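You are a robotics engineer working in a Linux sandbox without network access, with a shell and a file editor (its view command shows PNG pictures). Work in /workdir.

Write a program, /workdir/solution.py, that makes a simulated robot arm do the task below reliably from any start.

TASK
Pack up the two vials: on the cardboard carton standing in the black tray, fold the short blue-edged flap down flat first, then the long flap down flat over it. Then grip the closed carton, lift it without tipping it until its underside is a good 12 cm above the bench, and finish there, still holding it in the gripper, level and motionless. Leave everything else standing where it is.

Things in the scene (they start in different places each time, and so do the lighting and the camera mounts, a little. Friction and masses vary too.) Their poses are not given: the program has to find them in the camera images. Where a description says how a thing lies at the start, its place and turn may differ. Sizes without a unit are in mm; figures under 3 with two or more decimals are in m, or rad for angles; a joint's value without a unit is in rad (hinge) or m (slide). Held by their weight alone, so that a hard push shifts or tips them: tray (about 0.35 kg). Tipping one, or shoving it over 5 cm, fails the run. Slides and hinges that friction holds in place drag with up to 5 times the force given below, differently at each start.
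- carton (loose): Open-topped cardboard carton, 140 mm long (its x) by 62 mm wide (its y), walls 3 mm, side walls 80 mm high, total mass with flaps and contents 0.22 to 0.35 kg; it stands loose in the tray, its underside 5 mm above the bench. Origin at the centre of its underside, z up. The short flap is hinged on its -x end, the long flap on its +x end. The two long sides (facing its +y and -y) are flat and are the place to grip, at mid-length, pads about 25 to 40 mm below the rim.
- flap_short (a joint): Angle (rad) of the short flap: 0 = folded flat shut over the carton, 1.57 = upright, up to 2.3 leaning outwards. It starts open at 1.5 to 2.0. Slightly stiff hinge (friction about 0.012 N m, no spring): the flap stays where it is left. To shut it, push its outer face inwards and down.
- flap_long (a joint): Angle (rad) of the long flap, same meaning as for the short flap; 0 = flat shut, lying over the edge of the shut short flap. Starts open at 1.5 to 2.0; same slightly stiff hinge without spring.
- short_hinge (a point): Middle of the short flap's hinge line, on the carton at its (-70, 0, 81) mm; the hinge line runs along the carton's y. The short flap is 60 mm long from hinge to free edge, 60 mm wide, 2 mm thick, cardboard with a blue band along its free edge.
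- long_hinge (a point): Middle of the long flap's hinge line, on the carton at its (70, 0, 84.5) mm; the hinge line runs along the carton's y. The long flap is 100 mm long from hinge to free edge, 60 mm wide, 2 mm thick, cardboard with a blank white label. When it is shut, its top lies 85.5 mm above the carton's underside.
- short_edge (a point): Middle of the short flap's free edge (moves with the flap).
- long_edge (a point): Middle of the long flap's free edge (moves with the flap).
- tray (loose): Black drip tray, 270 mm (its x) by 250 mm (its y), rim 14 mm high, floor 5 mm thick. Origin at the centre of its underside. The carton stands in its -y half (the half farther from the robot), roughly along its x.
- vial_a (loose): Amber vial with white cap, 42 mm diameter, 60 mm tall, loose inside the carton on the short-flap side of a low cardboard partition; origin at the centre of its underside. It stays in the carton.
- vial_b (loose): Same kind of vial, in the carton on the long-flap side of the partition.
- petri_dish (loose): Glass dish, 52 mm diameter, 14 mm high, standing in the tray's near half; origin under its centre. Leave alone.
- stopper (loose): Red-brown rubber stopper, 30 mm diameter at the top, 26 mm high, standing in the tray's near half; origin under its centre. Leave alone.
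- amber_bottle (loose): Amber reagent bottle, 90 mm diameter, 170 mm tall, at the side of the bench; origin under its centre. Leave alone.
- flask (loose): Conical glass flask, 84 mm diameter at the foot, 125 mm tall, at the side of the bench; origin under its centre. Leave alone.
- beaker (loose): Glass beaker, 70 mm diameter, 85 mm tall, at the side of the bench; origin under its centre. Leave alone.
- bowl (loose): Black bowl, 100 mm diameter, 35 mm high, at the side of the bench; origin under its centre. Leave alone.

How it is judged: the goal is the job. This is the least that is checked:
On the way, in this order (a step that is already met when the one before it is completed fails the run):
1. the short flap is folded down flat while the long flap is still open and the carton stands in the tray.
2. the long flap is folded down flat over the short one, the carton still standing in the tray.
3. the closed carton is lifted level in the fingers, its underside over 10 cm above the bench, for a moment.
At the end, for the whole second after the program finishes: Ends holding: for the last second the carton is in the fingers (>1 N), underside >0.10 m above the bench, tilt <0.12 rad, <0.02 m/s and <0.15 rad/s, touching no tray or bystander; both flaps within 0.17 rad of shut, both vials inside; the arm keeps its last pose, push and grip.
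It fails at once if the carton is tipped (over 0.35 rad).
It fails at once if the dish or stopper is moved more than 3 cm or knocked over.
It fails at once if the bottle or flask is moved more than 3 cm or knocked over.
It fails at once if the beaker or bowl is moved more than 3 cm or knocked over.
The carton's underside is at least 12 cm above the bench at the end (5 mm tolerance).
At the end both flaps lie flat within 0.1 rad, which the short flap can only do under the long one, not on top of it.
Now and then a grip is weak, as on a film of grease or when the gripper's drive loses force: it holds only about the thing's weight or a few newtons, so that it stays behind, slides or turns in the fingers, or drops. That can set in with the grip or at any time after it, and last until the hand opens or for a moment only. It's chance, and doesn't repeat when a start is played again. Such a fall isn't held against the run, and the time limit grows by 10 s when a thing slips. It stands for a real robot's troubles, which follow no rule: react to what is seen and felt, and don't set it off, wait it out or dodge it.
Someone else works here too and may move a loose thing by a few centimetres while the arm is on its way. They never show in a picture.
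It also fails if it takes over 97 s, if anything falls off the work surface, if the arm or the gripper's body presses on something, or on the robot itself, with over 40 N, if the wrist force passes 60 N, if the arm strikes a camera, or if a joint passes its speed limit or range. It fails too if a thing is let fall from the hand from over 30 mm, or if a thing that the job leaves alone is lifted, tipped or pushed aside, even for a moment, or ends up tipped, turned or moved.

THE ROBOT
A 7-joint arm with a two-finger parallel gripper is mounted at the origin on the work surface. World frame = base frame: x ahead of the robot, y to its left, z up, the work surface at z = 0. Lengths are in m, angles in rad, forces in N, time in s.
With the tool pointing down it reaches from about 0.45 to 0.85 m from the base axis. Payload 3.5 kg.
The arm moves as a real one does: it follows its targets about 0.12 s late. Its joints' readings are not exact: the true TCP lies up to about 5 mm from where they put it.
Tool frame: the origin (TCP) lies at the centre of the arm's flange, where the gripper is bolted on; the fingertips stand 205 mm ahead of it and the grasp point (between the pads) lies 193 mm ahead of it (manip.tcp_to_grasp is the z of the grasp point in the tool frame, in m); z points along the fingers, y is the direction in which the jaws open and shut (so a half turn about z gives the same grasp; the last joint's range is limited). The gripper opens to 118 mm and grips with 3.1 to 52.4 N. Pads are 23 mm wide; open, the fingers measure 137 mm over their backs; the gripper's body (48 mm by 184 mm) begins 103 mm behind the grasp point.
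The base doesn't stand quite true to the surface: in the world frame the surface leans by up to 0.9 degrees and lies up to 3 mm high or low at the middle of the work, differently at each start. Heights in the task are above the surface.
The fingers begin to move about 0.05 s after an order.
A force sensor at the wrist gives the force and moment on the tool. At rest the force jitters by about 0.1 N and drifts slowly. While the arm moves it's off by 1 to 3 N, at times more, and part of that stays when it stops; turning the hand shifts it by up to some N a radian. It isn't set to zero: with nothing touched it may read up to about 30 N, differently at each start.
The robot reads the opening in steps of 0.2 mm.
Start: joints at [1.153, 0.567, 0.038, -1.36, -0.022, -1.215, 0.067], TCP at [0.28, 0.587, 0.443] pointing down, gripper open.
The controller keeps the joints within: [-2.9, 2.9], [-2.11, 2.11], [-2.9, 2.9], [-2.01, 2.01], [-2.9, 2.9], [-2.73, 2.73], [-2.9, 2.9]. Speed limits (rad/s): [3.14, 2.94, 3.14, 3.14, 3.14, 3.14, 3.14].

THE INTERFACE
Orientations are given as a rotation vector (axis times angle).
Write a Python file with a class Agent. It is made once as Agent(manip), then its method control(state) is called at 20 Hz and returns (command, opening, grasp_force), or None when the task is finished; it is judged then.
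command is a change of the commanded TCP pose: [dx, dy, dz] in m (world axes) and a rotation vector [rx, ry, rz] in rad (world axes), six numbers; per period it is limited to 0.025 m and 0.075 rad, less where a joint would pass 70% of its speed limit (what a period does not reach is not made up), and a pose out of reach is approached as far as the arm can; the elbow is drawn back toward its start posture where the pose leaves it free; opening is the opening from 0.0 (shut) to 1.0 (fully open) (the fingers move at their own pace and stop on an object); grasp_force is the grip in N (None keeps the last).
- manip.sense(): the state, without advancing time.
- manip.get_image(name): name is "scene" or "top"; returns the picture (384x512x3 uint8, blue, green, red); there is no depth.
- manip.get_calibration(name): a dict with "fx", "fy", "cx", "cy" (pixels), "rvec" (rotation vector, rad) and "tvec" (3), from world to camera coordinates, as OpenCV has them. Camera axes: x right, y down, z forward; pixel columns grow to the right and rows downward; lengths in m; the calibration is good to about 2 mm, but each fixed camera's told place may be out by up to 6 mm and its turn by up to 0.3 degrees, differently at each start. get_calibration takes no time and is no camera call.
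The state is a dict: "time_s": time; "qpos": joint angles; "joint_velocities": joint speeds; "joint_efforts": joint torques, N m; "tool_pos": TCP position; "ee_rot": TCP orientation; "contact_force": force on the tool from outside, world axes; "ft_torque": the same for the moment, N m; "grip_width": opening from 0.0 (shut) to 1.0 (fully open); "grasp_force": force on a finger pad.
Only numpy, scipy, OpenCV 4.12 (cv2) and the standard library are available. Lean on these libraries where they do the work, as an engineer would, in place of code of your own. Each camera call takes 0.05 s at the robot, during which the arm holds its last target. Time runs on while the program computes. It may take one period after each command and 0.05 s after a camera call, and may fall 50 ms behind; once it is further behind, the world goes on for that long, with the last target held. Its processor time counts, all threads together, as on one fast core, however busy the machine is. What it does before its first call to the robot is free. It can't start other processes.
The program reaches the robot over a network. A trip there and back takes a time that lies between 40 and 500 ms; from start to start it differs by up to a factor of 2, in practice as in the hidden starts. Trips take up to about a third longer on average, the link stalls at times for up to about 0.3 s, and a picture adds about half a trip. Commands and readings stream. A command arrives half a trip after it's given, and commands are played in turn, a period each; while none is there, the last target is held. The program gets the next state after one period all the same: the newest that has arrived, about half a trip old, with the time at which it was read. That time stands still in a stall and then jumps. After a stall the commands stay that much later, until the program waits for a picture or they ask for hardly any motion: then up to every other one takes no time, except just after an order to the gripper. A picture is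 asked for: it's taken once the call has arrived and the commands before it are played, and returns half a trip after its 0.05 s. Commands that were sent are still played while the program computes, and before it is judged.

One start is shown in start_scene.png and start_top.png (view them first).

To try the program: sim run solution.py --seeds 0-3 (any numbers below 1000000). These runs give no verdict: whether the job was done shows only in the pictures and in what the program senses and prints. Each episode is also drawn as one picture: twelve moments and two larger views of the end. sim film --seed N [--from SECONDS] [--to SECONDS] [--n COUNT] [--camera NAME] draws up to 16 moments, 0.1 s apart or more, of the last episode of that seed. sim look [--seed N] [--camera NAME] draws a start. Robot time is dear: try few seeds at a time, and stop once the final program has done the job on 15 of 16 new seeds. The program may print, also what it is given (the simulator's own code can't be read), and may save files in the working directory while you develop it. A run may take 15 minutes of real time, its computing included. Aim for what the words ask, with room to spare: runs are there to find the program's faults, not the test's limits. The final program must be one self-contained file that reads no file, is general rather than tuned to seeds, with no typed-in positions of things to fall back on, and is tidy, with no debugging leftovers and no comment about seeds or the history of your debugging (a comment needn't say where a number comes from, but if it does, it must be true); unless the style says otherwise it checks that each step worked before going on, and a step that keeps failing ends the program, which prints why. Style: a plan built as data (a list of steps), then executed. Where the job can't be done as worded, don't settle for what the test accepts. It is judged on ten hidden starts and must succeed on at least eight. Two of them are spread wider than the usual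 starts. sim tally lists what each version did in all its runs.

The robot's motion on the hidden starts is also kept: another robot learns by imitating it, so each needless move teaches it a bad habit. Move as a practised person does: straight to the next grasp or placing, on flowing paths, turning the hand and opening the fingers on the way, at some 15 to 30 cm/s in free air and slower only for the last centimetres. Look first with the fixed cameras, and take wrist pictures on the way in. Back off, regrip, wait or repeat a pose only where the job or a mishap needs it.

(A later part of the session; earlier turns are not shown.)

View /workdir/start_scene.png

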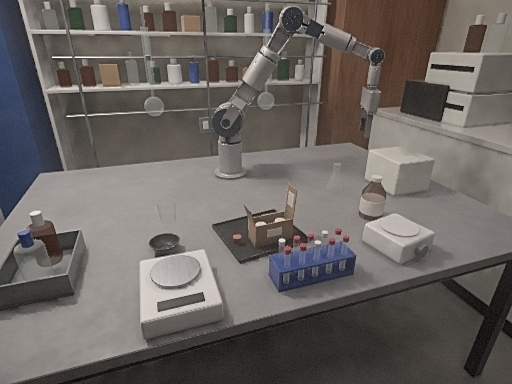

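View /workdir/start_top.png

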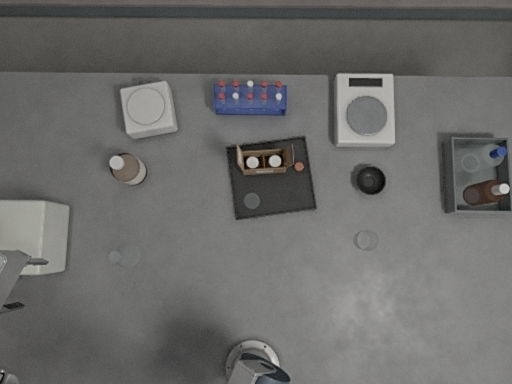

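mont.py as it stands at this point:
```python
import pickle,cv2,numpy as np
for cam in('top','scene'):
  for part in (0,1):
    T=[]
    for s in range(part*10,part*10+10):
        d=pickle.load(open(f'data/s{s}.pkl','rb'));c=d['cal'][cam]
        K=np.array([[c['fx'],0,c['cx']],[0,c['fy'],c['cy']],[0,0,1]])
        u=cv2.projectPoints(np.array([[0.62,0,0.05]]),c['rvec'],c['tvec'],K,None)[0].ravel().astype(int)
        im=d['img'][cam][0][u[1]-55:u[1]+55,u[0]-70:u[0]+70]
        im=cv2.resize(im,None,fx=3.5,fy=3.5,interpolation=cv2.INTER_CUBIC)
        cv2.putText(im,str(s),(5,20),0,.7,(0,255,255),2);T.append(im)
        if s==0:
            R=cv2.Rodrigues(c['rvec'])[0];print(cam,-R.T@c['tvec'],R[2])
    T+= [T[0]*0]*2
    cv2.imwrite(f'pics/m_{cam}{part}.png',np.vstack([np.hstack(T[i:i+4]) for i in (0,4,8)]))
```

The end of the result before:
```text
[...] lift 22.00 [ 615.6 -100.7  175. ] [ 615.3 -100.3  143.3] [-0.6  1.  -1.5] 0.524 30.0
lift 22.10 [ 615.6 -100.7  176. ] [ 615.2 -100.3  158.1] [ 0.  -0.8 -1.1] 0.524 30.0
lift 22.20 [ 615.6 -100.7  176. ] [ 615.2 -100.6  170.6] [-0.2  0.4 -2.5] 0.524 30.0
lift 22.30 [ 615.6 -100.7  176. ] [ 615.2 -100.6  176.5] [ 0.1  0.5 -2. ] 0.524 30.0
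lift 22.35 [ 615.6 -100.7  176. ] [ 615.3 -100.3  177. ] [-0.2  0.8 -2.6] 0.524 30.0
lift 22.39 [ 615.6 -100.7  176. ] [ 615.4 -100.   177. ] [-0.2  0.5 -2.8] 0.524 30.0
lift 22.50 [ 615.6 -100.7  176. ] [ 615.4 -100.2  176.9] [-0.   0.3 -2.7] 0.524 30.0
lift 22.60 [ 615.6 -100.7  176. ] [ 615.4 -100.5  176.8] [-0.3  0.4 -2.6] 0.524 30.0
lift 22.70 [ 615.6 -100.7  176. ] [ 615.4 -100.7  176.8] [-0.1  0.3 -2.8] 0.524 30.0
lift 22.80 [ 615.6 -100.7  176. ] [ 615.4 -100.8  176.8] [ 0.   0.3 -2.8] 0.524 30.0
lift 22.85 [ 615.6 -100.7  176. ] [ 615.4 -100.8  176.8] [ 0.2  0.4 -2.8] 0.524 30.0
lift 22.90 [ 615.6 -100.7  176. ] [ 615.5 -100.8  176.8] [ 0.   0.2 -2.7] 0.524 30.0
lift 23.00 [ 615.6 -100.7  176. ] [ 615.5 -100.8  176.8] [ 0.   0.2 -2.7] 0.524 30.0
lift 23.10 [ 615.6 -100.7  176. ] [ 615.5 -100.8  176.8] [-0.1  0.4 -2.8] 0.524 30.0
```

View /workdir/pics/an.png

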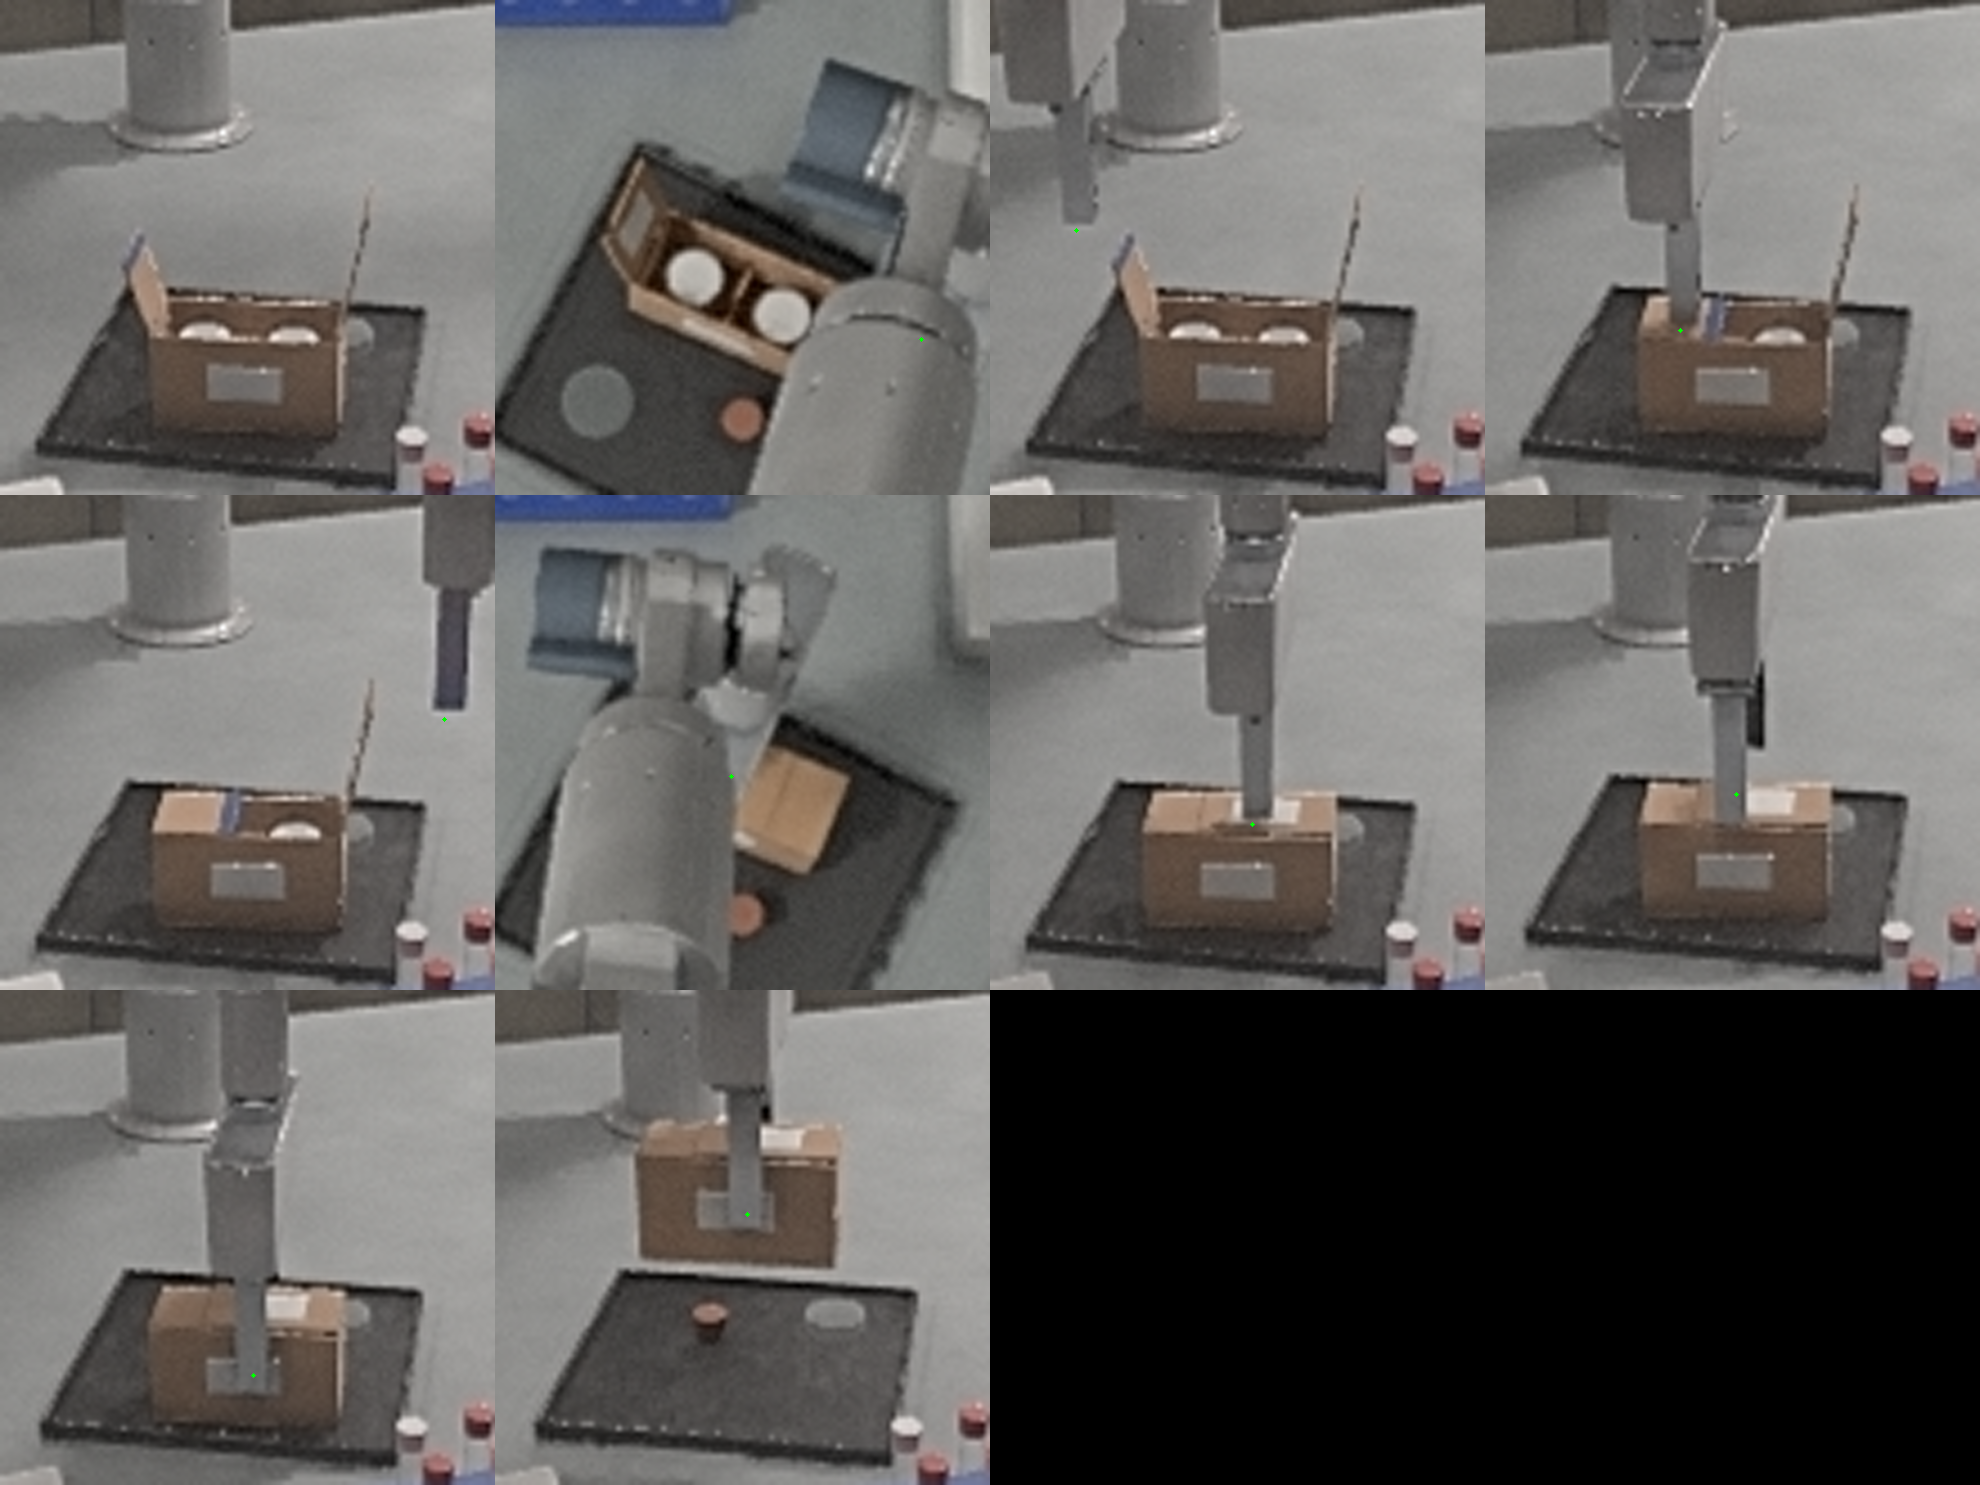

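```bash
cd /workdir; cat > solution.py <<'E'
"""Fold a carton's two flaps shut with the closed fingertips, then grip it and hold it up level.

The carton is found by fitting a drawn model of it to the fixed cameras' pictures; its height is found by
touch. PLAN, at the end of the file, lists the steps and the checks that must pass after each.
Lengths are in m, angles in rad, forces in N.
"""
from collections import Counter, namedtuple
from itertools import product

import cv2
import numpy as np
from scipy.interpolate import PchipInterpolator
from scipy.spatial.transform import Rotation

cv2.setNumThreads(1)

# ---------------------------------------------------------------------------------------------- the carton

# A carton pose is an array with these entries; the last two are the flaps' angles.
X, Y, Z, YAW, PITCH, SHORT, LONG = range(7)

HALF_X, HALF_Y, RIM, WALL = 0.070, 0.031, 0.080, 0.003
TRAY_FLOOR = 0.005
FLAP_HALF_Y, FLAP_HALF_THICK = 0.030, 0.001

# inward: the sign of x from the hinge towards the middle. push: the fingertip's distance from the hinge with
# the flap upright and with it flat. It shrinks on the way, so that friction holds the carton down.
Flap = namedtuple("Flap", "name hinge_x hinge_z length inward push")
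FLAPS = {SHORT: Flap("short", -0.070, 0.081, 0.060, 1.0, (0.046, 0.039)),
         LONG: Flap("long", 0.070, 0.0845, 0.100, -1.0, (0.085, 0.079))}
LID = FLAPS[LONG].hinge_z + FLAP_HALF_THICK


def flap_point(flap, angle, radius, y=0.0):
    return np.array([flap.hinge_x + flap.inward * radius * np.cos(angle), y, flap.hinge_z + radius * np.sin(angle)])


def turn(yaw, pitch=0.0):
    return cv2.Rodrigues(np.array([0.0, 0.0, yaw]))[0] @ cv2.Rodrigues(np.array([0.0, pitch, 0.0]))[0]


def to_world(pose, points):
    return np.asarray(points) @ turn(pose[YAW], pose[PITCH]).T + pose[:3]


def corners(xs, ys, zs):
    return np.array(list(product(xs, ys, zs)))


# -------------------------------------------------------------------------------------------------- vision

# Faces are painted by their warmth (red minus blue), relative to that of the cardboard as a whole.
WHITE, EDGES, INSIDE, SIDE, END, SHORT_FACE, LONG_FACE, BLUE = range(8)
TYPICAL_PAINT = np.array([1.35, 1.3, 1.3, 1.1, 1.25, 1.4, -0.75])
VIAL_CAP = np.array([(0.021 * np.cos(a), 0.021 * np.sin(a), 0.063) for a in np.arange(12) * np.pi / 6])
COLOUR_BLUR = 2.2       # pixels
SUBPIXELS = 4
OUTLIER = 0.35          # errors of warmth above this count for less and less
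NUDGE = np.array([0.002, 0.002, 0.002, 0.03, 0.03, 0.04, 0.03])
FLAP_ANGLES = np.arange(0.0, 2.31, 0.1)
GOOD_MATCH = 0.85


def carton_faces(pose, eye):
    """The carton's polygons as (paint, corners), from back to front as seen from eye."""
    eye = turn(pose[YAW], pose[PITCH]).T @ (eye - pose[:3])
    near_x, near_y = np.copysign(1.0, eye[:2])

    def quad(xs, ys, zs):
        return corners(xs, ys, zs)[[0, 1, 3, 2]]

    def strip(k, r0, r1, half):
        return [flap_point(FLAPS[k], pose[k], r, y) for r, y in ((r0, -half), (r1, -half), (r1, half), (r0, half))]

    full_x, full_y = (-HALF_X, HALF_X), (-HALF_Y, HALF_Y)
    faces = [(EDGES, quad(full_x, full_y, [RIM])),
             (INSIDE, quad((WALL - HALF_X, HALF_X - WALL), (WALL - HALF_Y, HALF_Y - WALL), [RIM])),
             (WHITE, VIAL_CAP - (HALF_X / 2, 0, 0)),
             (WHITE, VIAL_CAP + (HALF_X / 2, 0, 0)),
             (EDGES, quad(full_x, (near_y * (HALF_Y - WALL), near_y * HALF_Y), [RIM]))]
    if abs(eye[1]) > HALF_Y:
        faces += [(SIDE, quad(full_x, [near_y * HALF_Y], (0.0, RIM))),
                  (WHITE, quad((-0.027, 0.027), [near_y * HALF_Y], (0.026, 0.055)))]
    if abs(eye[0]) > HALF_X:
        faces.append((END, quad([near_x * HALF_X], full_y, (0.0, RIM))))
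    edge = FLAPS[SHORT].length
    short = [(SHORT_FACE, strip(SHORT, 0.0, edge, FLAP_HALF_Y)), (BLUE, strip(SHORT, edge - 0.01, edge, FLAP_HALF_Y))]
    long = [(LONG_FACE, strip(LONG, 0.0, FLAPS[LONG].length, FLAP_HALF_Y)), (WHITE, strip(LONG, 0.025, 0.073, 0.017))]
    return faces + (long + short if near_x < 0 and pose[SHORT] > 0.6 else short + long)


class View:
    """One picture, reduced to its warmth, which is zero on all that is grey, black or white."""

    def __init__(self, image, calibration, offset=(0.0, 0.0, 0.0)):
        self.rot = cv2.Rodrigues(np.asarray(calibration["rvec"], float))[0]
        self.eye = np.asarray(offset) - self.rot.T @ np.ravel(calibration["tvec"])
        self.focal = np.array([calibration["fx"], calibration["fy"]])
        self.centre = np.array([calibration["cx"], calibration["cy"]])
        pixels = image.astype(np.float32)
        bench = pixels[160:280:3, 100:400:3].reshape(-1, 3)
        tint = np.median((bench + 1) / (bench.mean(axis=1, keepdims=True) + 1), axis=0)
        blue, green, red = cv2.split(pixels / (tint / tint.mean()))
        self.warmth, yellow = red - blue, green - blue
        self.cardboard = (self.warmth > 8 + 0.08 * red) & (yellow > 0.34 * self.warmth) & (yellow < 0.8 * self.warmth)
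        red_or_blue = ((self.warmth > 8) & (yellow < 0.3 * self.warmth)) | (self.warmth < -20)
        self.usable = 1.0 - cv2.dilate(red_or_blue.astype(np.float32), np.ones((3, 3)))

    def project(self, points):
        local = (np.asarray(points) - self.eye) @ self.rot.T
        return local[..., :2] / local[..., 2:] * self.focal + self.centre

    def on_plane(self, pixels, z):
        rays = np.c_[(np.asarray(pixels) - self.centre) / self.focal, np.ones(len(pixels))] @ self.rot
        return self.eye + rays * ((z - self.eye[2]) / rays[:, 2:])

    def ignore(self, solid):
        """Leave out the pixels that a convex solid covers, with a margin."""
        hull = cv2.convexHull(np.rint(self.project(solid)).astype(np.int32))
        cv2.fillConvexPoly(self.usable, hull, 0.0)
        cv2.polylines(self.usable, [hull], True, 0.0, 5)

    def focus(self, pose, margin=8):
        """Limit the comparison to the part of the picture round the carton."""
        uv = self.project(to_world(pose, corners((-0.10, 0.12), (-HALF_Y, HALF_Y), (0.0, 0.19))))
        size, least = np.array(self.warmth.shape[::-1]), 2 * margin + 1
        self.origin = np.clip(uv.min(axis=0).astype(int) - margin, 0, size - least)
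        end = np.clip(uv.max(axis=0).astype(int) + margin, self.origin + least, size)
        window = np.s_[self.origin[1]:end[1], self.origin[0]:end[0]]
        self.seen, self.weight = self.warmth[window], self.usable[window]
        cardboard = self.seen[self.cardboard[window]]
        self.level = float(np.median(cardboard)) if cardboard.size else 20.0
        self.paint = TYPICAL_PAINT

    def paint_numbers(self, pose):
        faces = carton_faces(pose, self.eye)
        uv = self.project(to_world(pose, np.concatenate([polygon for _, polygon in faces])))
        uv = np.rint(((uv - self.origin + 0.5) * SUBPIXELS - 0.5) * 16).astype(np.int32)
        canvas = np.zeros(np.multiply(self.seen.shape, SUBPIXELS), np.uint8)
        for paint, polygon in faces:
            cv2.fillConvexPoly(canvas, uv[:len(polygon)], paint, shift=4)
            uv = uv[len(polygon):]
        return canvas

    def soften(self, canvas):
        small = cv2.resize(canvas, self.seen.shape[::-1], interpolation=cv2.INTER_AREA)
        return cv2.GaussianBlur(small.astype(np.float32), (0, 0), COLOUR_BLUR)

    def draw(self, pose):
        table = np.full(256, 96, np.uint8)
        table[EDGES:BLUE + 1] = np.rint(96 + 64 * self.paint)
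        return (self.soften(cv2.LUT(self.paint_numbers(pose), table)) - 96) / 64

    def match_paint(self, pose):
        """Fit each face's paint to the present light, keeping it near the typical one."""
        canvas = self.paint_numbers(pose)
        layers = np.array([(self.soften(cv2.compare(canvas, paint, cv2.CMP_EQ)) * self.weight).ravel() / 255
                           for paint in range(EDGES, BLUE + 1)], float)
        pull = 8.0
        paint = np.linalg.solve(layers @ layers.T + pull * np.eye(len(layers)),
                                layers @ (self.seen * self.weight).ravel() / self.level + pull * TYPICAL_PAINT)
        self.paint = np.clip(paint / TYPICAL_PAINT, 0.45, 1.7) * TYPICAL_PAINT

    def error(self, pose):
        return ((self.draw(pose) - self.seen / self.level) * self.weight).ravel()

    def cost(self, pose):
        return float(np.log1p((self.error(pose) / OUTLIER) ** 2).sum())

    def match(self, pose):
        """Correlation between model and picture, on and just round the carton."""
        drawn = self.draw(pose)
        near = (cv2.dilate(np.abs(drawn), np.ones((5, 5))) > 0.1) & (self.weight > 0)
        if near.sum() < 200:
            return 0.0
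        return float(np.nan_to_num(np.corrcoef(drawn[near], self.seen[near])[0, 1]))

    def search(self, pose, reach=20):
        """Where the carton's middle best fits in the picture, within reach pixels of where pose has it."""
        self.focus(pose, reach + 4)
        template = self.draw(pose)[reach:-reach, reach:-reach].astype(np.float32)
        seen = (self.seen * self.weight / self.level).astype(np.float32)
        score = (2 * cv2.matchTemplate(seen, template, cv2.TM_CCORR)
                 - cv2.matchTemplate(self.weight, template ** 2, cv2.TM_CCORR))
        return self.project(to_world(pose, (0, 0, RIM / 2))) + cv2.minMaxLoc(score)[3] - reach


def refine(views, poses, free, rounds):
    """Gauss-Newton fit of the free entries. Each view has a position of its own; the angles are shared."""
    poses = np.array(poses, float)
    everyone = list(range(len(views)))
    unknowns = [(k, [i]) for k in free if k <= Z for i in everyone] + [(k, everyone) for k in free if k > Z]
    for count in range(rounds):
        normal, slope = 0.3 * np.eye(len(unknowns)), np.zeros(len(unknowns))
        for i, (view, pose) in enumerate(zip(views, poses)):
            if count % 2:
                view.match_paint(pose)
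            error = view.error(pose)
            rows = np.zeros((len(unknowns), error.size), np.float32)
            for row, (k, users) in zip(rows, unknowns):
                if i in users:
                    nudge = np.diag(NUDGE)[k]
                    row[:] = (view.error(pose + nudge) - view.error(pose - nudge)) / 2
            weighted = rows / (1 + (error / OUTLIER) ** 2)
            normal += weighted @ rows.T
            slope += weighted @ error
        steps = np.clip(-1.3 * np.linalg.solve(normal, slope), -4, 4)
        for (k, users), step in zip(unknowns, steps):
            poses[users, k] += step * NUDGE[k]
        if count and np.abs(steps).max() < 0.15:
            break
    return poses


def sweep(views, poses, k, values):
    """The poses with their shared entry k set to whichever of the values fits best."""
    trials = np.repeat([poses], len(values), axis=0)
    trials[:, :, k] = np.reshape(values, (-1, 1))
    return min(trials, key=lambda trial: sum(view.cost(pose) for view, pose in zip(views, trial)))


def fit_standing(views, poses, flaps):
    poses = refine(views, poses, (X, Y, YAW), 4)
    for k in flaps:
        poses = sweep(views, poses, k, FLAP_ANGLES)
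    return refine(views, poses, (X, Y, YAW, *flaps), 8)


def survey(top, scene, flap_angles):
    """Find the carton anywhere on the bench. Returns its pose and the scene camera's offset, or None."""
    mask = cv2.morphologyEx(top.cardboard.astype(np.uint8), cv2.MORPH_CLOSE, np.ones((3, 3)))
    outlines = cv2.findContours(mask, cv2.RETR_EXTERNAL, cv2.CHAIN_APPROX_NONE)[0]
    views = [top, scene]
    for outline in sorted(outlines, key=cv2.contourArea, reverse=True)[:5]:
        centre, sides, degrees = cv2.minAreaRect(top.on_plane(outline[:, 0], RIM)[:, :2].astype(np.float32))
        if not (0.11 < max(sides) < 0.30 and 0.04 < min(sides) < 0.16):
            continue
        yaw = np.radians(degrees + 90 * (sides[1] > sides[0]))
        fits = []
        for heading in (yaw, yaw + np.pi):
            pose = np.array([*centre, TRAY_FLOOR, heading, 0.0, *flap_angles])
            top.focus(pose)
            pose = refine([top], [pose], (X, Y, YAW, SHORT, LONG), 4)[0]
            scene.focus(pose)
            poses = refine(views, [pose, pose], (X, Y, YAW), 4)
            fits.append((top.match(poses[0]) + scene.match(poses[1]), poses))
        poses = max(fits, key=lambda fit: fit[0])[1]
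        for view, pose in zip(views, poses):
            view.focus(pose)
        poses = fit_standing(views, poses, (SHORT, LONG))
        if min(view.match(pose) for view, pose in zip(views, poses)) < GOOD_MATCH:
            continue
        # Each camera is trusted across its line of sight.
        rays = [(poses[0, :3] - view.eye) / np.linalg.norm(poses[0, :3] - view.eye) for view in views]
        trust = [np.eye(2) - np.outer(ray[:2], ray[:2]) for ray in rays]
        pose = poses[0].copy()
        pose[:2] = np.linalg.solve(sum(trust), sum(t @ p[:2] for t, p in zip(trust, poses)))
        return pose, pose[:3] - poses[1, :3]
    return None


def track_standing(view, pose, flaps):
    """Fit the carton again near its last pose, along with the angles of the given flaps."""
    pose = pose.copy()
    pose[:2] = view.on_plane([view.search(pose)], pose[Z] + RIM / 2)[0, :2]
    view.focus(pose)
    return fit_standing([view], [pose], flaps)[0]


def track_held(view, pose):
    """Fit the carton in the fingers, where it may have slid down or turned."""
    drops = np.arange(0.0, 0.051, 0.005)
    view.focus(pose, 16)
    poses = sweep([view], [pose], Z, pose[Z] - drops)
    poses = refine([view], poses, (Y, Z, PITCH), 10)
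    return refine([view], poses, (Y, Z, PITCH, LONG), 4)[0]


# -------------------------------------------------------------------------------------------------- motion

# A hand pose is an array (x, y, z of the point between the fingertips, yaw, opening); the fingers point down.
OPENING = 4
PERIOD = 0.05
TCP_TO_TIP, TIP_TO_PAD, TIP_TO_BODY = 0.205, 0.012, 0.115
FULL_OPENING, FINGER_HALF_WIDTH, FINGER_THICK = 0.118, 0.0115, 0.0095
BODY_HALF = (0.024, 0.092)
SHUT, WIDE = 0.0, 0.92

TRAVEL_SPEED, NEAR_SPEED, FOLD_SPEED, SLOW_SPEED, TURN_SPEED = 0.28, 0.16, 0.12, 0.04, 1.2
ACCELERATION = 0.8
INNER_REACH = 0.48      # travel keeps at least this far from the base's axis
WRIST_RANGE = 2.6       # of the hand's yaw against the arm's bearing

CLEAR_HEIGHT = 0.203    # above the carton's underside: over any flap
HOVER_HEIGHT = LID + 0.014
GRIP_HEIGHT = RIM - 0.031 - TIP_TO_PAD
FLAP_GAP = 0.016        # between finger and flap when coming down behind it
LIFT = 0.145
GRIP_FORCE, LIGHT_FORCE = 30.0, 8.0
PRESS_LEAD = 0.003      # the most that a press is commanded beyond where the fingertips were last reported
HEIGHT_DOUBT = {False: 0.008, True: 0.003}      # of the carton's height, before and after it has been touched
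TOUCH_PAD_FORCE, TOUCH_WRIST_FORCE, BUMP_FORCE = 2.5, 7.0, 22.0
FLAT_LOOKING = {SHORT: 0.30, LONG: 0.10}
MOST_SLIDE, MOST_TILT = 0.013, 0.07
ATTEMPTS = 4


def hand_rotation(yaw):
    return Rotation.from_matrix(turn(yaw, 0.0) @ np.diag([1.0, -1.0, -1.0]))


def wrap(angle, period=2 * np.pi):
    return (angle + period / 2) % period - period / 2


def smooth_path(poses, speeds):
    """Hand poses, one a period, on a curve through the given ones; speeds has a limit for each stretch."""
    poses = np.array(poses, float)
    gaps = np.linalg.norm(np.diff(poses[:, :3], axis=0), axis=1)
    knots = np.r_[0.0, np.cumsum(np.maximum(gaps, 1e-4))]
    curve = PchipInterpolator(knots, poses)
    u = np.linspace(0.0, knots[-1], 200)
    moves = np.diff(curve(u), axis=0)
    steps = np.maximum(np.linalg.norm(moves[:, :3], axis=1), 1e-7)
    tangent, swerve = curve(u, 1)[:, :3], curve(u, 2)[:, :3]
    bend = np.linalg.norm(np.cross(tangent, swerve), axis=1) / np.maximum(np.linalg.norm(tangent, axis=1), 1e-3) ** 3
    limit = np.asarray(speeds)[np.clip(np.searchsorted(knots, u) - 1, 0, len(speeds) - 1)]
    limit = np.minimum(limit, np.sqrt(1.5 * ACCELERATION / np.clip(bend, 1e-3, 300.0)))
    limit[[0, -1]] = 0.0
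    run = np.r_[0.0, np.cumsum(steps)]
    speed = np.sqrt((limit ** 2 + 2 * ACCELERATION * np.abs(run[:, None] - run)).min(axis=1))
    times = np.r_[0.0, np.cumsum(np.maximum(2 * steps / (speed[1:] + speed[:-1]), np.abs(moves[:, YAW]) / TURN_SPEED))]
    count = int(np.ceil(times[-1] / PERIOD))
    return curve(np.interp(np.arange(1, count + 1) * times[-1] / count, times, u))


class Mishap(Exception):
    """A step went wrong; the plan is taken up again from what the carton then looks like."""


class Hopeless(Exception):
    """The job cannot be finished from here."""


class Agent:
    def __init__(self, manip):
        self.manip = manip
        self.state = None
        self.hand = None            # the commanded hand pose
        self.rotation = None        # the commanded orientation
        self.force = LIGHT_FORCE
        self.carton = None          # its pose standing in the tray
        self.scene_offset = None    # makes the scene camera agree with the pose found by both cameras
        self.height_error = 0.0     # how much higher the carton is felt than it is seen
        self.touched = False
        self.pressed = set()        # flaps that were felt to reach their stop, and not seen open since
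        self.grasp = None           # the hand pose at which the carton was gripped, while it is
        self.script = self.execute(PLAN)

    def control(self, state):
        self.state = state
        return next(self.script, None)

    def execute(self, plan):
        """Run the steps in order. After a mishap, recover and go on from the first step still needed."""
        self.adopt_reported_pose()
        names = [step.name for step in plan]
        failures = Counter()
        index, recovering = 0, False
        while index < len(plan):
            try:
                if recovering:
                    index = names.index((yield from self.recover()))
                    recovering = False
                step = plan[index]
                yield from step.action(self, *step.args)
                for check in step.checks:
                    check(self)
                index += 1
            except (Mishap, Hopeless) as trouble:
                print(f"{self.state['time_s']:.1f} s, {names[index]}: {trouble}")
                failures[index] += 1
                if isinstance(trouble, Hopeless) or failures[index] >= ATTEMPTS:
                    print("Giving up.")
                    return
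                recovering = True

    # ---- sensing

    def tip(self):
        return self.state["tool_pos"] + Rotation.from_rotvec(self.state["ee_rot"]).apply([0.0, 0.0, TCP_TO_TIP])

    def width(self):
        return self.state["grip_width"] * FULL_OPENING

    def carton_between_pads(self):
        return abs(self.width() - 2 * HALF_Y) < 0.006

    def adopt_reported_pose(self):
        self.rotation = Rotation.from_rotvec(self.state["ee_rot"])
        axis = self.rotation.apply([1.0, 0.0, 0.0])
        yaw = np.arctan2(axis[1], axis[0])
        opening = self.state["grip_width"] if self.hand is None else self.hand[OPENING]
        self.hand = np.r_[self.state["tool_pos"] - (0.0, 0.0, TCP_TO_TIP), yaw, opening]

    def view(self, name, offset=(0.0, 0.0, 0.0)):
        """Take a picture and blank out the hand in it."""
        view = View(self.manip.get_image(name), self.manip.get_calibration(name), offset)
        self.state = self.manip.sense()
        gap, across = self.width() / 2, (-FINGER_HALF_WIDTH, FINGER_HALF_WIDTH)
        solids = [corners(across, (side * gap, side * (gap + FINGER_THICK)), (0.0, TIP_TO_BODY)) for side in (-1, 1)]
        solids.append(corners(*[(-half, half) for half in BODY_HALF], (TIP_TO_BODY, TCP_TO_TIP)))
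        for solid in solids:
            view.ignore(solid @ turn(self.hand[YAW]).T + self.tip() - (0.0, 0.0, self.height_error))
        return view

    def look(self, flaps=()):
        """See where the carton stands now, and how the given flaps lie."""
        view = self.view("scene", self.scene_offset)
        seen = track_standing(view, self.carton, flaps)
        if view.match(seen) < GOOD_MATCH:
            raise Mishap("the carton is not seen standing where it was")
        if np.linalg.norm(seen[:2] - self.carton[:2]) > 0.006 or abs(seen[YAW] - self.carton[YAW]) > 0.06:
            self.carton[:PITCH] = seen[:PITCH]
        for k in flaps:
            self.carton[k] = seen[k]
            if seen[k] > FLAT_LOOKING[k]:
                self.pressed.discard(k)

    def look_at_held(self):
        """The pose that the carton should have in the fingers, and the one that it is seen in (None if it isn't)."""
        view = self.view("scene", self.scene_offset)
        due = self.carton.copy()
        due[:3] += self.hand[:3] - self.grasp[:3]
        seen = track_held(view, due)
        return due, seen if view.match(seen) >= GOOD_MATCH else None

    # ---- moving

    def command(self, pose):
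        rotation = hand_rotation(pose[YAW])
        change = np.r_[pose[:3] - self.hand[:3], (rotation * self.rotation.inv()).as_rotvec()]
        self.hand, self.rotation = np.array(pose), rotation
        return change, float(np.clip(pose[OPENING], 0.0, 1.0)), self.force

    def move(self, legs, watch=None):
        """Pass smoothly through legs, a list of (hand pose, speed), calling watch in each period."""
        start_force = self.state["contact_force"].copy()
        for pose in smooth_path([self.hand] + [pose for pose, _ in legs], [speed for _, speed in legs]):
            yield self.command(pose)
            push = self.state["contact_force"] - start_force
            if np.linalg.norm(push) > BUMP_FORCE and push[2] > -BUMP_FORCE / 3:
                raise Mishap("the hand ran into something")
            if watch:
                watch()

    def wait_for(self, condition, seconds):
        for _ in range(round(seconds / PERIOD)):
            if condition():
                return True
            yield self.command(self.hand)
        return condition()

    def settle(self):
        """Let the arm catch up. If it can't, go on from where it is."""
        def arrived():
            return np.linalg.norm(self.tip() - self.hand[:3]) < 0.006

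        if not (yield from self.wait_for(arrived, 1.5)):
            self.adopt_reported_pose()

    def at(self, x, z, opening=SHUT):
        """The hand pose over the carton's middle line at its (x, z), with the jaws across the carton."""
        point = to_world(self.carton, (x, 0.0, z + self.height_error))
        yaw = self.hand[YAW] + wrap(self.carton[YAW] - self.hand[YAW], np.pi)
        twist = yaw - np.arctan2(point[1], point[0])
        if abs(twist) > WRIST_RANGE:
            yaw -= np.copysign(np.pi, twist)
        return np.r_[point, yaw, opening]

    def height(self):
        """Of the commanded fingertips above the standing carton's underside."""
        return self.hand[Z] - self.carton[Z] - self.height_error

    def raised(self, rise, opening=None):
        return np.r_[self.hand[:3] + (0.0, 0.0, rise), self.hand[YAW], self.hand[OPENING] if opening is None else opening]

    def arch_to(self, goal):
        """Legs that lead to goal over the tops of the flaps."""
        clear = self.at(0.0, CLEAR_HEIGHT)[Z]
        span = max(np.linalg.norm(goal[:2] - self.hand[:2]), 1e-3)
        ramp = min(0.07 / span, 0.38)

        def on_the_way(share, z):
            pose = self.hand + share * (goal - self.hand)
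            pose[:2] *= max(1.0, INNER_REACH / np.linalg.norm(pose[:2]))
            pose[Z] = z
            return pose

        legs = []
        if self.hand[Z] < clear - 0.02:
            legs += [(self.raised(0.015), NEAR_SPEED), (on_the_way(ramp, clear), TRAVEL_SPEED)]
        if span > 0.3:
            legs.append((on_the_way(0.5, max(clear, self.hand[Z])), TRAVEL_SPEED))
        if goal[Z] < clear - 0.005:
            legs.append((on_the_way(1.0 - ramp, clear), TRAVEL_SPEED))
        return legs + [(goal, TRAVEL_SPEED)]

    def behind(self, k):
        """The carton's x at which the fingers come down outside a flap."""
        flap = FLAPS[k]
        edge = flap_point(flap, max(self.carton[k], np.pi / 2), flap.length)
        return edge[0] - flap.inward * (FINGER_HALF_WIDTH + FLAP_GAP)

    def press(self, lowest):
        """Creep down until something firm is felt; returns the fingertips' height then."""
        start_z, start_force = self.hand[Z], self.state["contact_force"][2]
        for _ in range(round(8.0 / PERIOD)):
            z = self.tip()[2]
            if (self.state["grasp_force"] > TOUCH_PAD_FORCE
                    or self.state["contact_force"][2] - start_force > TOUCH_WRIST_FORCE):
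                return z
            if z < lowest:
                break
            room = self.hand[Z] - (min(z, start_z) - PRESS_LEAD)
            yield self.command(self.raised(-np.clip(room / 2, 0.0, 0.001)))
        raise Mishap("no flap was felt under the fingers")

    # ---- the steps

    def locate(self):
        """Find the carton with both cameras. The arm must be out of the top camera's way."""
        flap_angles = (1.75, 1.75) if self.carton is None else self.carton[SHORT:]
        found = survey(self.view("top"), self.view("scene"), flap_angles)
        if found is None:
            raise Mishap("no upright carton is seen")
        self.carton, self.scene_offset = found
        self.pressed = {k for k in self.pressed if self.carton[k] <= FLAT_LOOKING[k]}
        yield self.command(self.hand)

    def reach_behind(self, k):
        """Bring the shut fingers above the outer side of a flap, and look again: the carton may have moved."""
        height = min(FLAPS[k].hinge_z + FLAPS[k].length + 0.022, CLEAR_HEIGHT - 0.004)
        yield from self.move(self.arch_to(self.at(self.behind(k), height)))
        self.look(self.pressed - {k})
        yield from self.settle()

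    def fold(self, k):
        """Come down behind a flap, sweep it round its hinge and press it onto its stop."""
        flap, doubt = FLAPS[k], HEIGHT_DOUBT[self.touched]
        shut_top = flap.hinge_z + FLAP_HALF_THICK
        above = self.at(self.behind(k), self.height())
        legs = [(above, NEAR_SPEED)] if np.linalg.norm(above[:2] - self.hand[:2]) > 0.005 else []
        edge = flap_point(flap, max(self.carton[k], np.pi / 2), flap.length)
        entry = min(edge[2] - 0.009 - doubt, flap.hinge_z + flap.push[0])
        legs.append((self.at(self.behind(k) + flap.inward * 0.005, entry + 0.003), NEAR_SPEED))
        last_angle = np.arcsin((FLAP_HALF_THICK + doubt) / flap.push[1])
        for angle, radius in zip(np.linspace(np.pi / 2, last_angle, 6), np.linspace(*flap.push, 6)):
            x, _, z = flap_point(flap, angle, radius)
            legs.append((self.at(x - flap.inward * (FINGER_HALF_WIDTH + FLAP_HALF_THICK), z), FOLD_SPEED))
        yield from self.move(legs)
        due = self.at(0.0, shut_top)[Z]
        felt = yield from self.press(due - doubt - 0.005)
        if felt - due > doubt + 0.003:
            raise Mishap(f"the {flap.name} flap stops {1000 * (felt - due):.0f} mm short of flat")
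        self.height_error += felt - due
        self.touched = True
        self.pressed.add(k)
        self.carton[k] = 0.0

    def open_above(self):
        """Open the fingers just over the lid, and look at the flaps and at where the carton stands."""
        hover = self.at(0.0, HOVER_HEIGHT, WIDE)
        legs = [(self.raised(0.006), NEAR_SPEED)] if self.height() < HOVER_HEIGHT - 0.008 else []
        yield from self.move(legs + [(hover, NEAR_SPEED)])
        self.look((SHORT, LONG))
        yield from self.settle()

    def grip(self):
        if not (yield from self.wait_for(lambda: self.state["grip_width"] > WIDE - 0.15, 2.0)):
            raise Mishap("the fingers do not open")
        above = self.at(0.0, self.height(), WIDE)
        legs = [(above, NEAR_SPEED)] if np.linalg.norm(above[:2] - self.hand[:2]) > 0.005 else []
        yield from self.move(legs + [(self.at(0.0, GRIP_HEIGHT, WIDE), NEAR_SPEED)])
        self.force, self.hand[OPENING] = GRIP_FORCE, SHUT
        self.grasp = self.hand.copy()
        yield from self.wait_for(lambda: self.carton_between_pads() and self.state["grasp_force"] > 0.8 * GRIP_FORCE, 2.0)

    def lift(self):
        yield from self.move([(self.raised(LIFT), NEAR_SPEED)], watch=self.check_grip)
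        yield from self.settle()

    # ---- the checks

    def check_short_shut(self):
        if SHORT not in self.pressed:
            raise Mishap(f"the short flap is open by {self.carton[SHORT]:.2f} rad")

    def check_long_shut(self):
        if LONG not in self.pressed:
            raise Mishap(f"the long flap is open by {self.carton[LONG]:.2f} rad")

    def check_grip(self):
        if not self.carton_between_pads():
            raise Mishap(f"the carton is not between the pads, which are {1000 * self.width():.0f} mm apart")
        if self.state["grasp_force"] < 0.5 * GRIP_FORCE:
            raise Mishap(f"the grip is down to {self.state['grasp_force']:.0f} N")

    def check_held_level(self):
        due, seen = self.look_at_held()
        self.check_grip()
        if seen is None:
            raise Mishap("the carton is not seen in the fingers")
        if due[Z] - seen[Z] > MOST_SLIDE or abs(seen[PITCH]) > MOST_TILT:
            raise Mishap(f"the carton slid {1000 * (due[Z] - seen[Z]):.0f} mm and turned {seen[PITCH]:.2f} rad in the fingers")
        print(f"Holding the carton {1000 * seen[Z]:.0f} mm above the bench, tilted {seen[PITCH]:.2f} rad, "
              f"its long flap at {seen[LONG]:.2f} rad.")

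    # ---- recovery

    def set_down(self):
        """Stand the carton back where it was gripped, if it is still in the fingers, and let go."""
        if self.carton_between_pads() and self.height() > HOVER_HEIGHT:
            # Stop above the lid's level: had the carton dropped out, the fingers would land on it.
            yield from self.move([(self.raised(HOVER_HEIGHT - self.height()), NEAR_SPEED)])
        if self.carton_between_pads() and self.hand[Z] > self.grasp[Z] + 0.002:
            _, seen = self.look_at_held()
            if self.carton_between_pads():
                gap = 0.0 if seen is None else seen[Z] - HALF_X * abs(np.sin(seen[PITCH])) - TRAY_FLOOR
                free = min(gap, self.hand[Z] - self.grasp[Z]) - 0.01
                if free > 0.005:
                    yield from self.move([(self.raised(-free), NEAR_SPEED)])
                # A light grip lets the carton slide and level itself as it meets the tray.
                self.force = LIGHT_FORCE
                yield from self.move([(self.grasp, SLOW_SPEED)])
        self.grasp, self.force, self.hand[OPENING] = None, LIGHT_FORCE, WIDE
        yield from self.wait_for(lambda: self.state["grip_width"] > WIDE - 0.15, 2.0)

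    def withdraw(self):
        """Rise and swing aside, out of the top camera's way."""
        up = self.raised(max(self.at(0.0, CLEAR_HEIGHT + 0.03)[Z] - self.hand[Z], 0.005))
        swing = wrap(np.arctan2(self.carton[Y], self.carton[X]) + 0.5 - np.arctan2(up[Y], up[X]))
        aside = np.r_[turn(swing) @ up[:3], up[YAW] + swing, up[OPENING]]
        yield from self.move([(up, NEAR_SPEED), (aside, TRAVEL_SPEED)])

    def recover(self):
        """Free the hand, look at the carton, and return the name of the step to go on from."""
        if self.carton is None:
            return "locate the carton"
        if self.grasp is not None:
            yield from self.set_down()
        elif self.height() < CLEAR_HEIGHT - 0.03:
            yield from self.move([(self.raised(max(HOVER_HEIGHT - self.height(), 0.03)), NEAR_SPEED)])
        try:
            self.look((SHORT, LONG))
        except Mishap:
            yield from self.withdraw()
            yield from self.locate()
        yield from self.settle()
        if self.carton[LONG] < 1.0:
            if self.carton[SHORT] > 0.8:
                raise Hopeless("the long flap is down while the short one stands open")
            self.pressed.add(SHORT)
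        straddling = self.height() < LID
        if self.pressed == {SHORT, LONG}:
            return "grip the carton" if straddling else "open the hand over the lid"
        if straddling:
            yield from self.move([(self.raised(CLEAR_HEIGHT - self.height()), NEAR_SPEED)])
        return "reach behind the long flap" if SHORT in self.pressed else "reach behind the short flap"


Step = namedtuple("Step", "name action args checks", defaults=((), ()))
PLAN = [
    Step("locate the carton", Agent.locate),
    Step("reach behind the short flap", Agent.reach_behind, (SHORT,)),
    Step("fold the short flap", Agent.fold, (SHORT,)),
    Step("reach behind the long flap", Agent.reach_behind, (LONG,), [Agent.check_short_shut]),
    Step("fold the long flap", Agent.fold, (LONG,)),
    Step("open the hand over the lid", Agent.open_above, (), [Agent.check_short_shut, Agent.check_long_shut]),
    Step("grip the carton", Agent.grip, (), [Agent.check_grip]),
    Step("lift the carton", Agent.lift, (), [Agent.check_grip, Agent.check_held_level]),
]
E
cat > tv2.py <<'E'
import pickle,time
from solution import *
np.set_printoptions(precision=3,suppress=True,linewidth=200)
for s in range(20):
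    d=pickle.load(open(f'data/s{s}.pkl','rb'));t=time.process_time()
    V=[View(d['img'][c][0],d['cal'][c]) for c in('top','scene')]
    r=survey(*V,(1.75,1.75));t1=time.process_time()-t
    if r is None: print(s,'NONE');continue
    p,o=r;out=[]
    rng=np.random.default_rng(s)
    for k in range(5):
        v=View(d['img']['scene'][1],d['cal']['scene'],o);q=p.copy()
        if k: q[:2]+=rng.uniform(-.04,.04,2);q[3]+=rng.uniform(-.3,.3)
        t=time.process_time();q=track_standing(v,q,());t2=time.process_time()-t
        out.append((q-p)[[0,1,3]]*[1e3,1e3,1])
    print(s,p,'%.2f %.2f'%(t1,t2),'m %.2f %.2f'%(V[0].match(np.r_[p[:7]]),v.match(q)),out[0],np.abs(out).max(0))
E
OMP_NUM_THREADS=1 python3 tv2.py
```

```text
0 [ 0.609 -0.1    0.005  1.146  0.     1.968  1.789] 0.19 0.02 m 0.86 0.98 [ 0.243 -0.481 -0.019] [0.559 0.488 0.019]
1 [0.671 0.127 0.005 1.679 0.    1.899 1.817] 0.16 0.02 m 0.95 0.95 [0.109 0.004 0.004] [0.269 0.285 0.009]
2 [ 0.661 -0.011  0.005  1.475  0.     2.006  1.829] 0.17 0.02 m 0.95 0.95 [-0.421  0.062  0.003] [0.435 0.129 0.004]
3 [ 0.637 -0.023  0.005  1.744  0.     1.971  1.624] 0.15 0.02 m 0.96 0.97 [ 0.088 -0.011  0.003] [0.213 0.226 0.006]
4 [0.581 0.113 0.005 1.333 0.    1.782 1.66 ] 0.16 0.02 m 0.94 0.97 [0.777 0.089 0.035] [0.777 0.226 0.039]
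5 [0.658 0.039 0.005 1.505 0.    1.82  1.615] 0.14 0.02 m 0.96 0.97 [-0.261  0.057 -0.007] [0.261 0.057 0.008]
6 [0.663 0.08  0.005 1.886 0.    1.978 1.762] 0.17 0.02 m 0.96 0.95 [-0.073 -0.182 -0.004] [0.314 0.206 0.006]
7 [0.673 0.039 0.005 1.482 0.    1.722 1.855] 0.16 0.02 m 0.93 0.95 [ 0.055 -0.209 -0.008] [0.146 0.209 0.01 ]
8 [0.631 0.24  0.005 1.594 0.    1.678 1.568] 0.15 0.02 m 0.91 0.96 [-0.051  0.021 -0.001] [0.051 0.058 0.003]
9 [ 0.636 -0.101  0.005  1.526  0.     1.823  1.632] 0.14 0.02 m 0.96 0.97 [-0.216  0.171 -0.009] [0.438 0.291 0.019]
10 [ 0.646 -0.104  0.005  1.48   0.     1.88   1.653] 0.12 0.02 m 0.95 0.96 [ 0.064 -0.022 -0.01 ] [0.206 0.131 0.01 ]
11 [0.534 0.082 0.005 1.485 0.    1.932 1.734] 0.18 0.02 m 0.98 0.98 [0.204 0.404 0.015] [0.294 0.406 0.015]
12 [0.622 0.091 0.005 1.286 0.    1.636 1.596] 0.17 0.02 m 0.97 0.98 [-0.207 -0.019  0.   ] [0.245 0.17  0.005]
13 [0.648 0.052 0.005 1.416 0.    1.914 1.784] 0.15 0.02 m 0.94 0.98 [-0.091 -0.32  -0.017] [0.239 0.32  0.017]
14 [0.635 0.133 0.005 2.368 0.    1.891 2.009] 0.18 0.02 m 0.96 0.97 [-0.202  0.008 -0.003] [0.202 0.08  0.004]
15 [0.601 0.052 0.005 1.495 0.    1.669 1.671] 0.13 0.02 m 0.98 0.99 [0.07  0.109 0.007] [0.129 0.145 0.01 ]
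16 [ 0.624 -0.075  0.005  1.162  0.     1.917  1.648] 0.16 0.01 m 0.94 0.98 [-0.476  0.117  0.018] [0.544 0.117 0.021]
17 [ 0.64  -0.093  0.005  1.247  0.     1.739  1.835] 0.17 0.02 m 0.92 0.98 [-0.273  0.081  0.   ] [0.273 0.081 0.003]
18 [0.683 0.118 0.005 1.499 0.    1.954 1.662] 0.15 0.02 m 0.97 0.94 [ 0.266 -0.124  0.004] [0.266 0.124 0.006]
19 [0.571 0.059 0.005 0.912 0.    1.911 1.78 ] 0.18 0.02 m 0.95 0.98 [ 0.354 -0.021 -0.015] [0.565 0.491 0.117]
```

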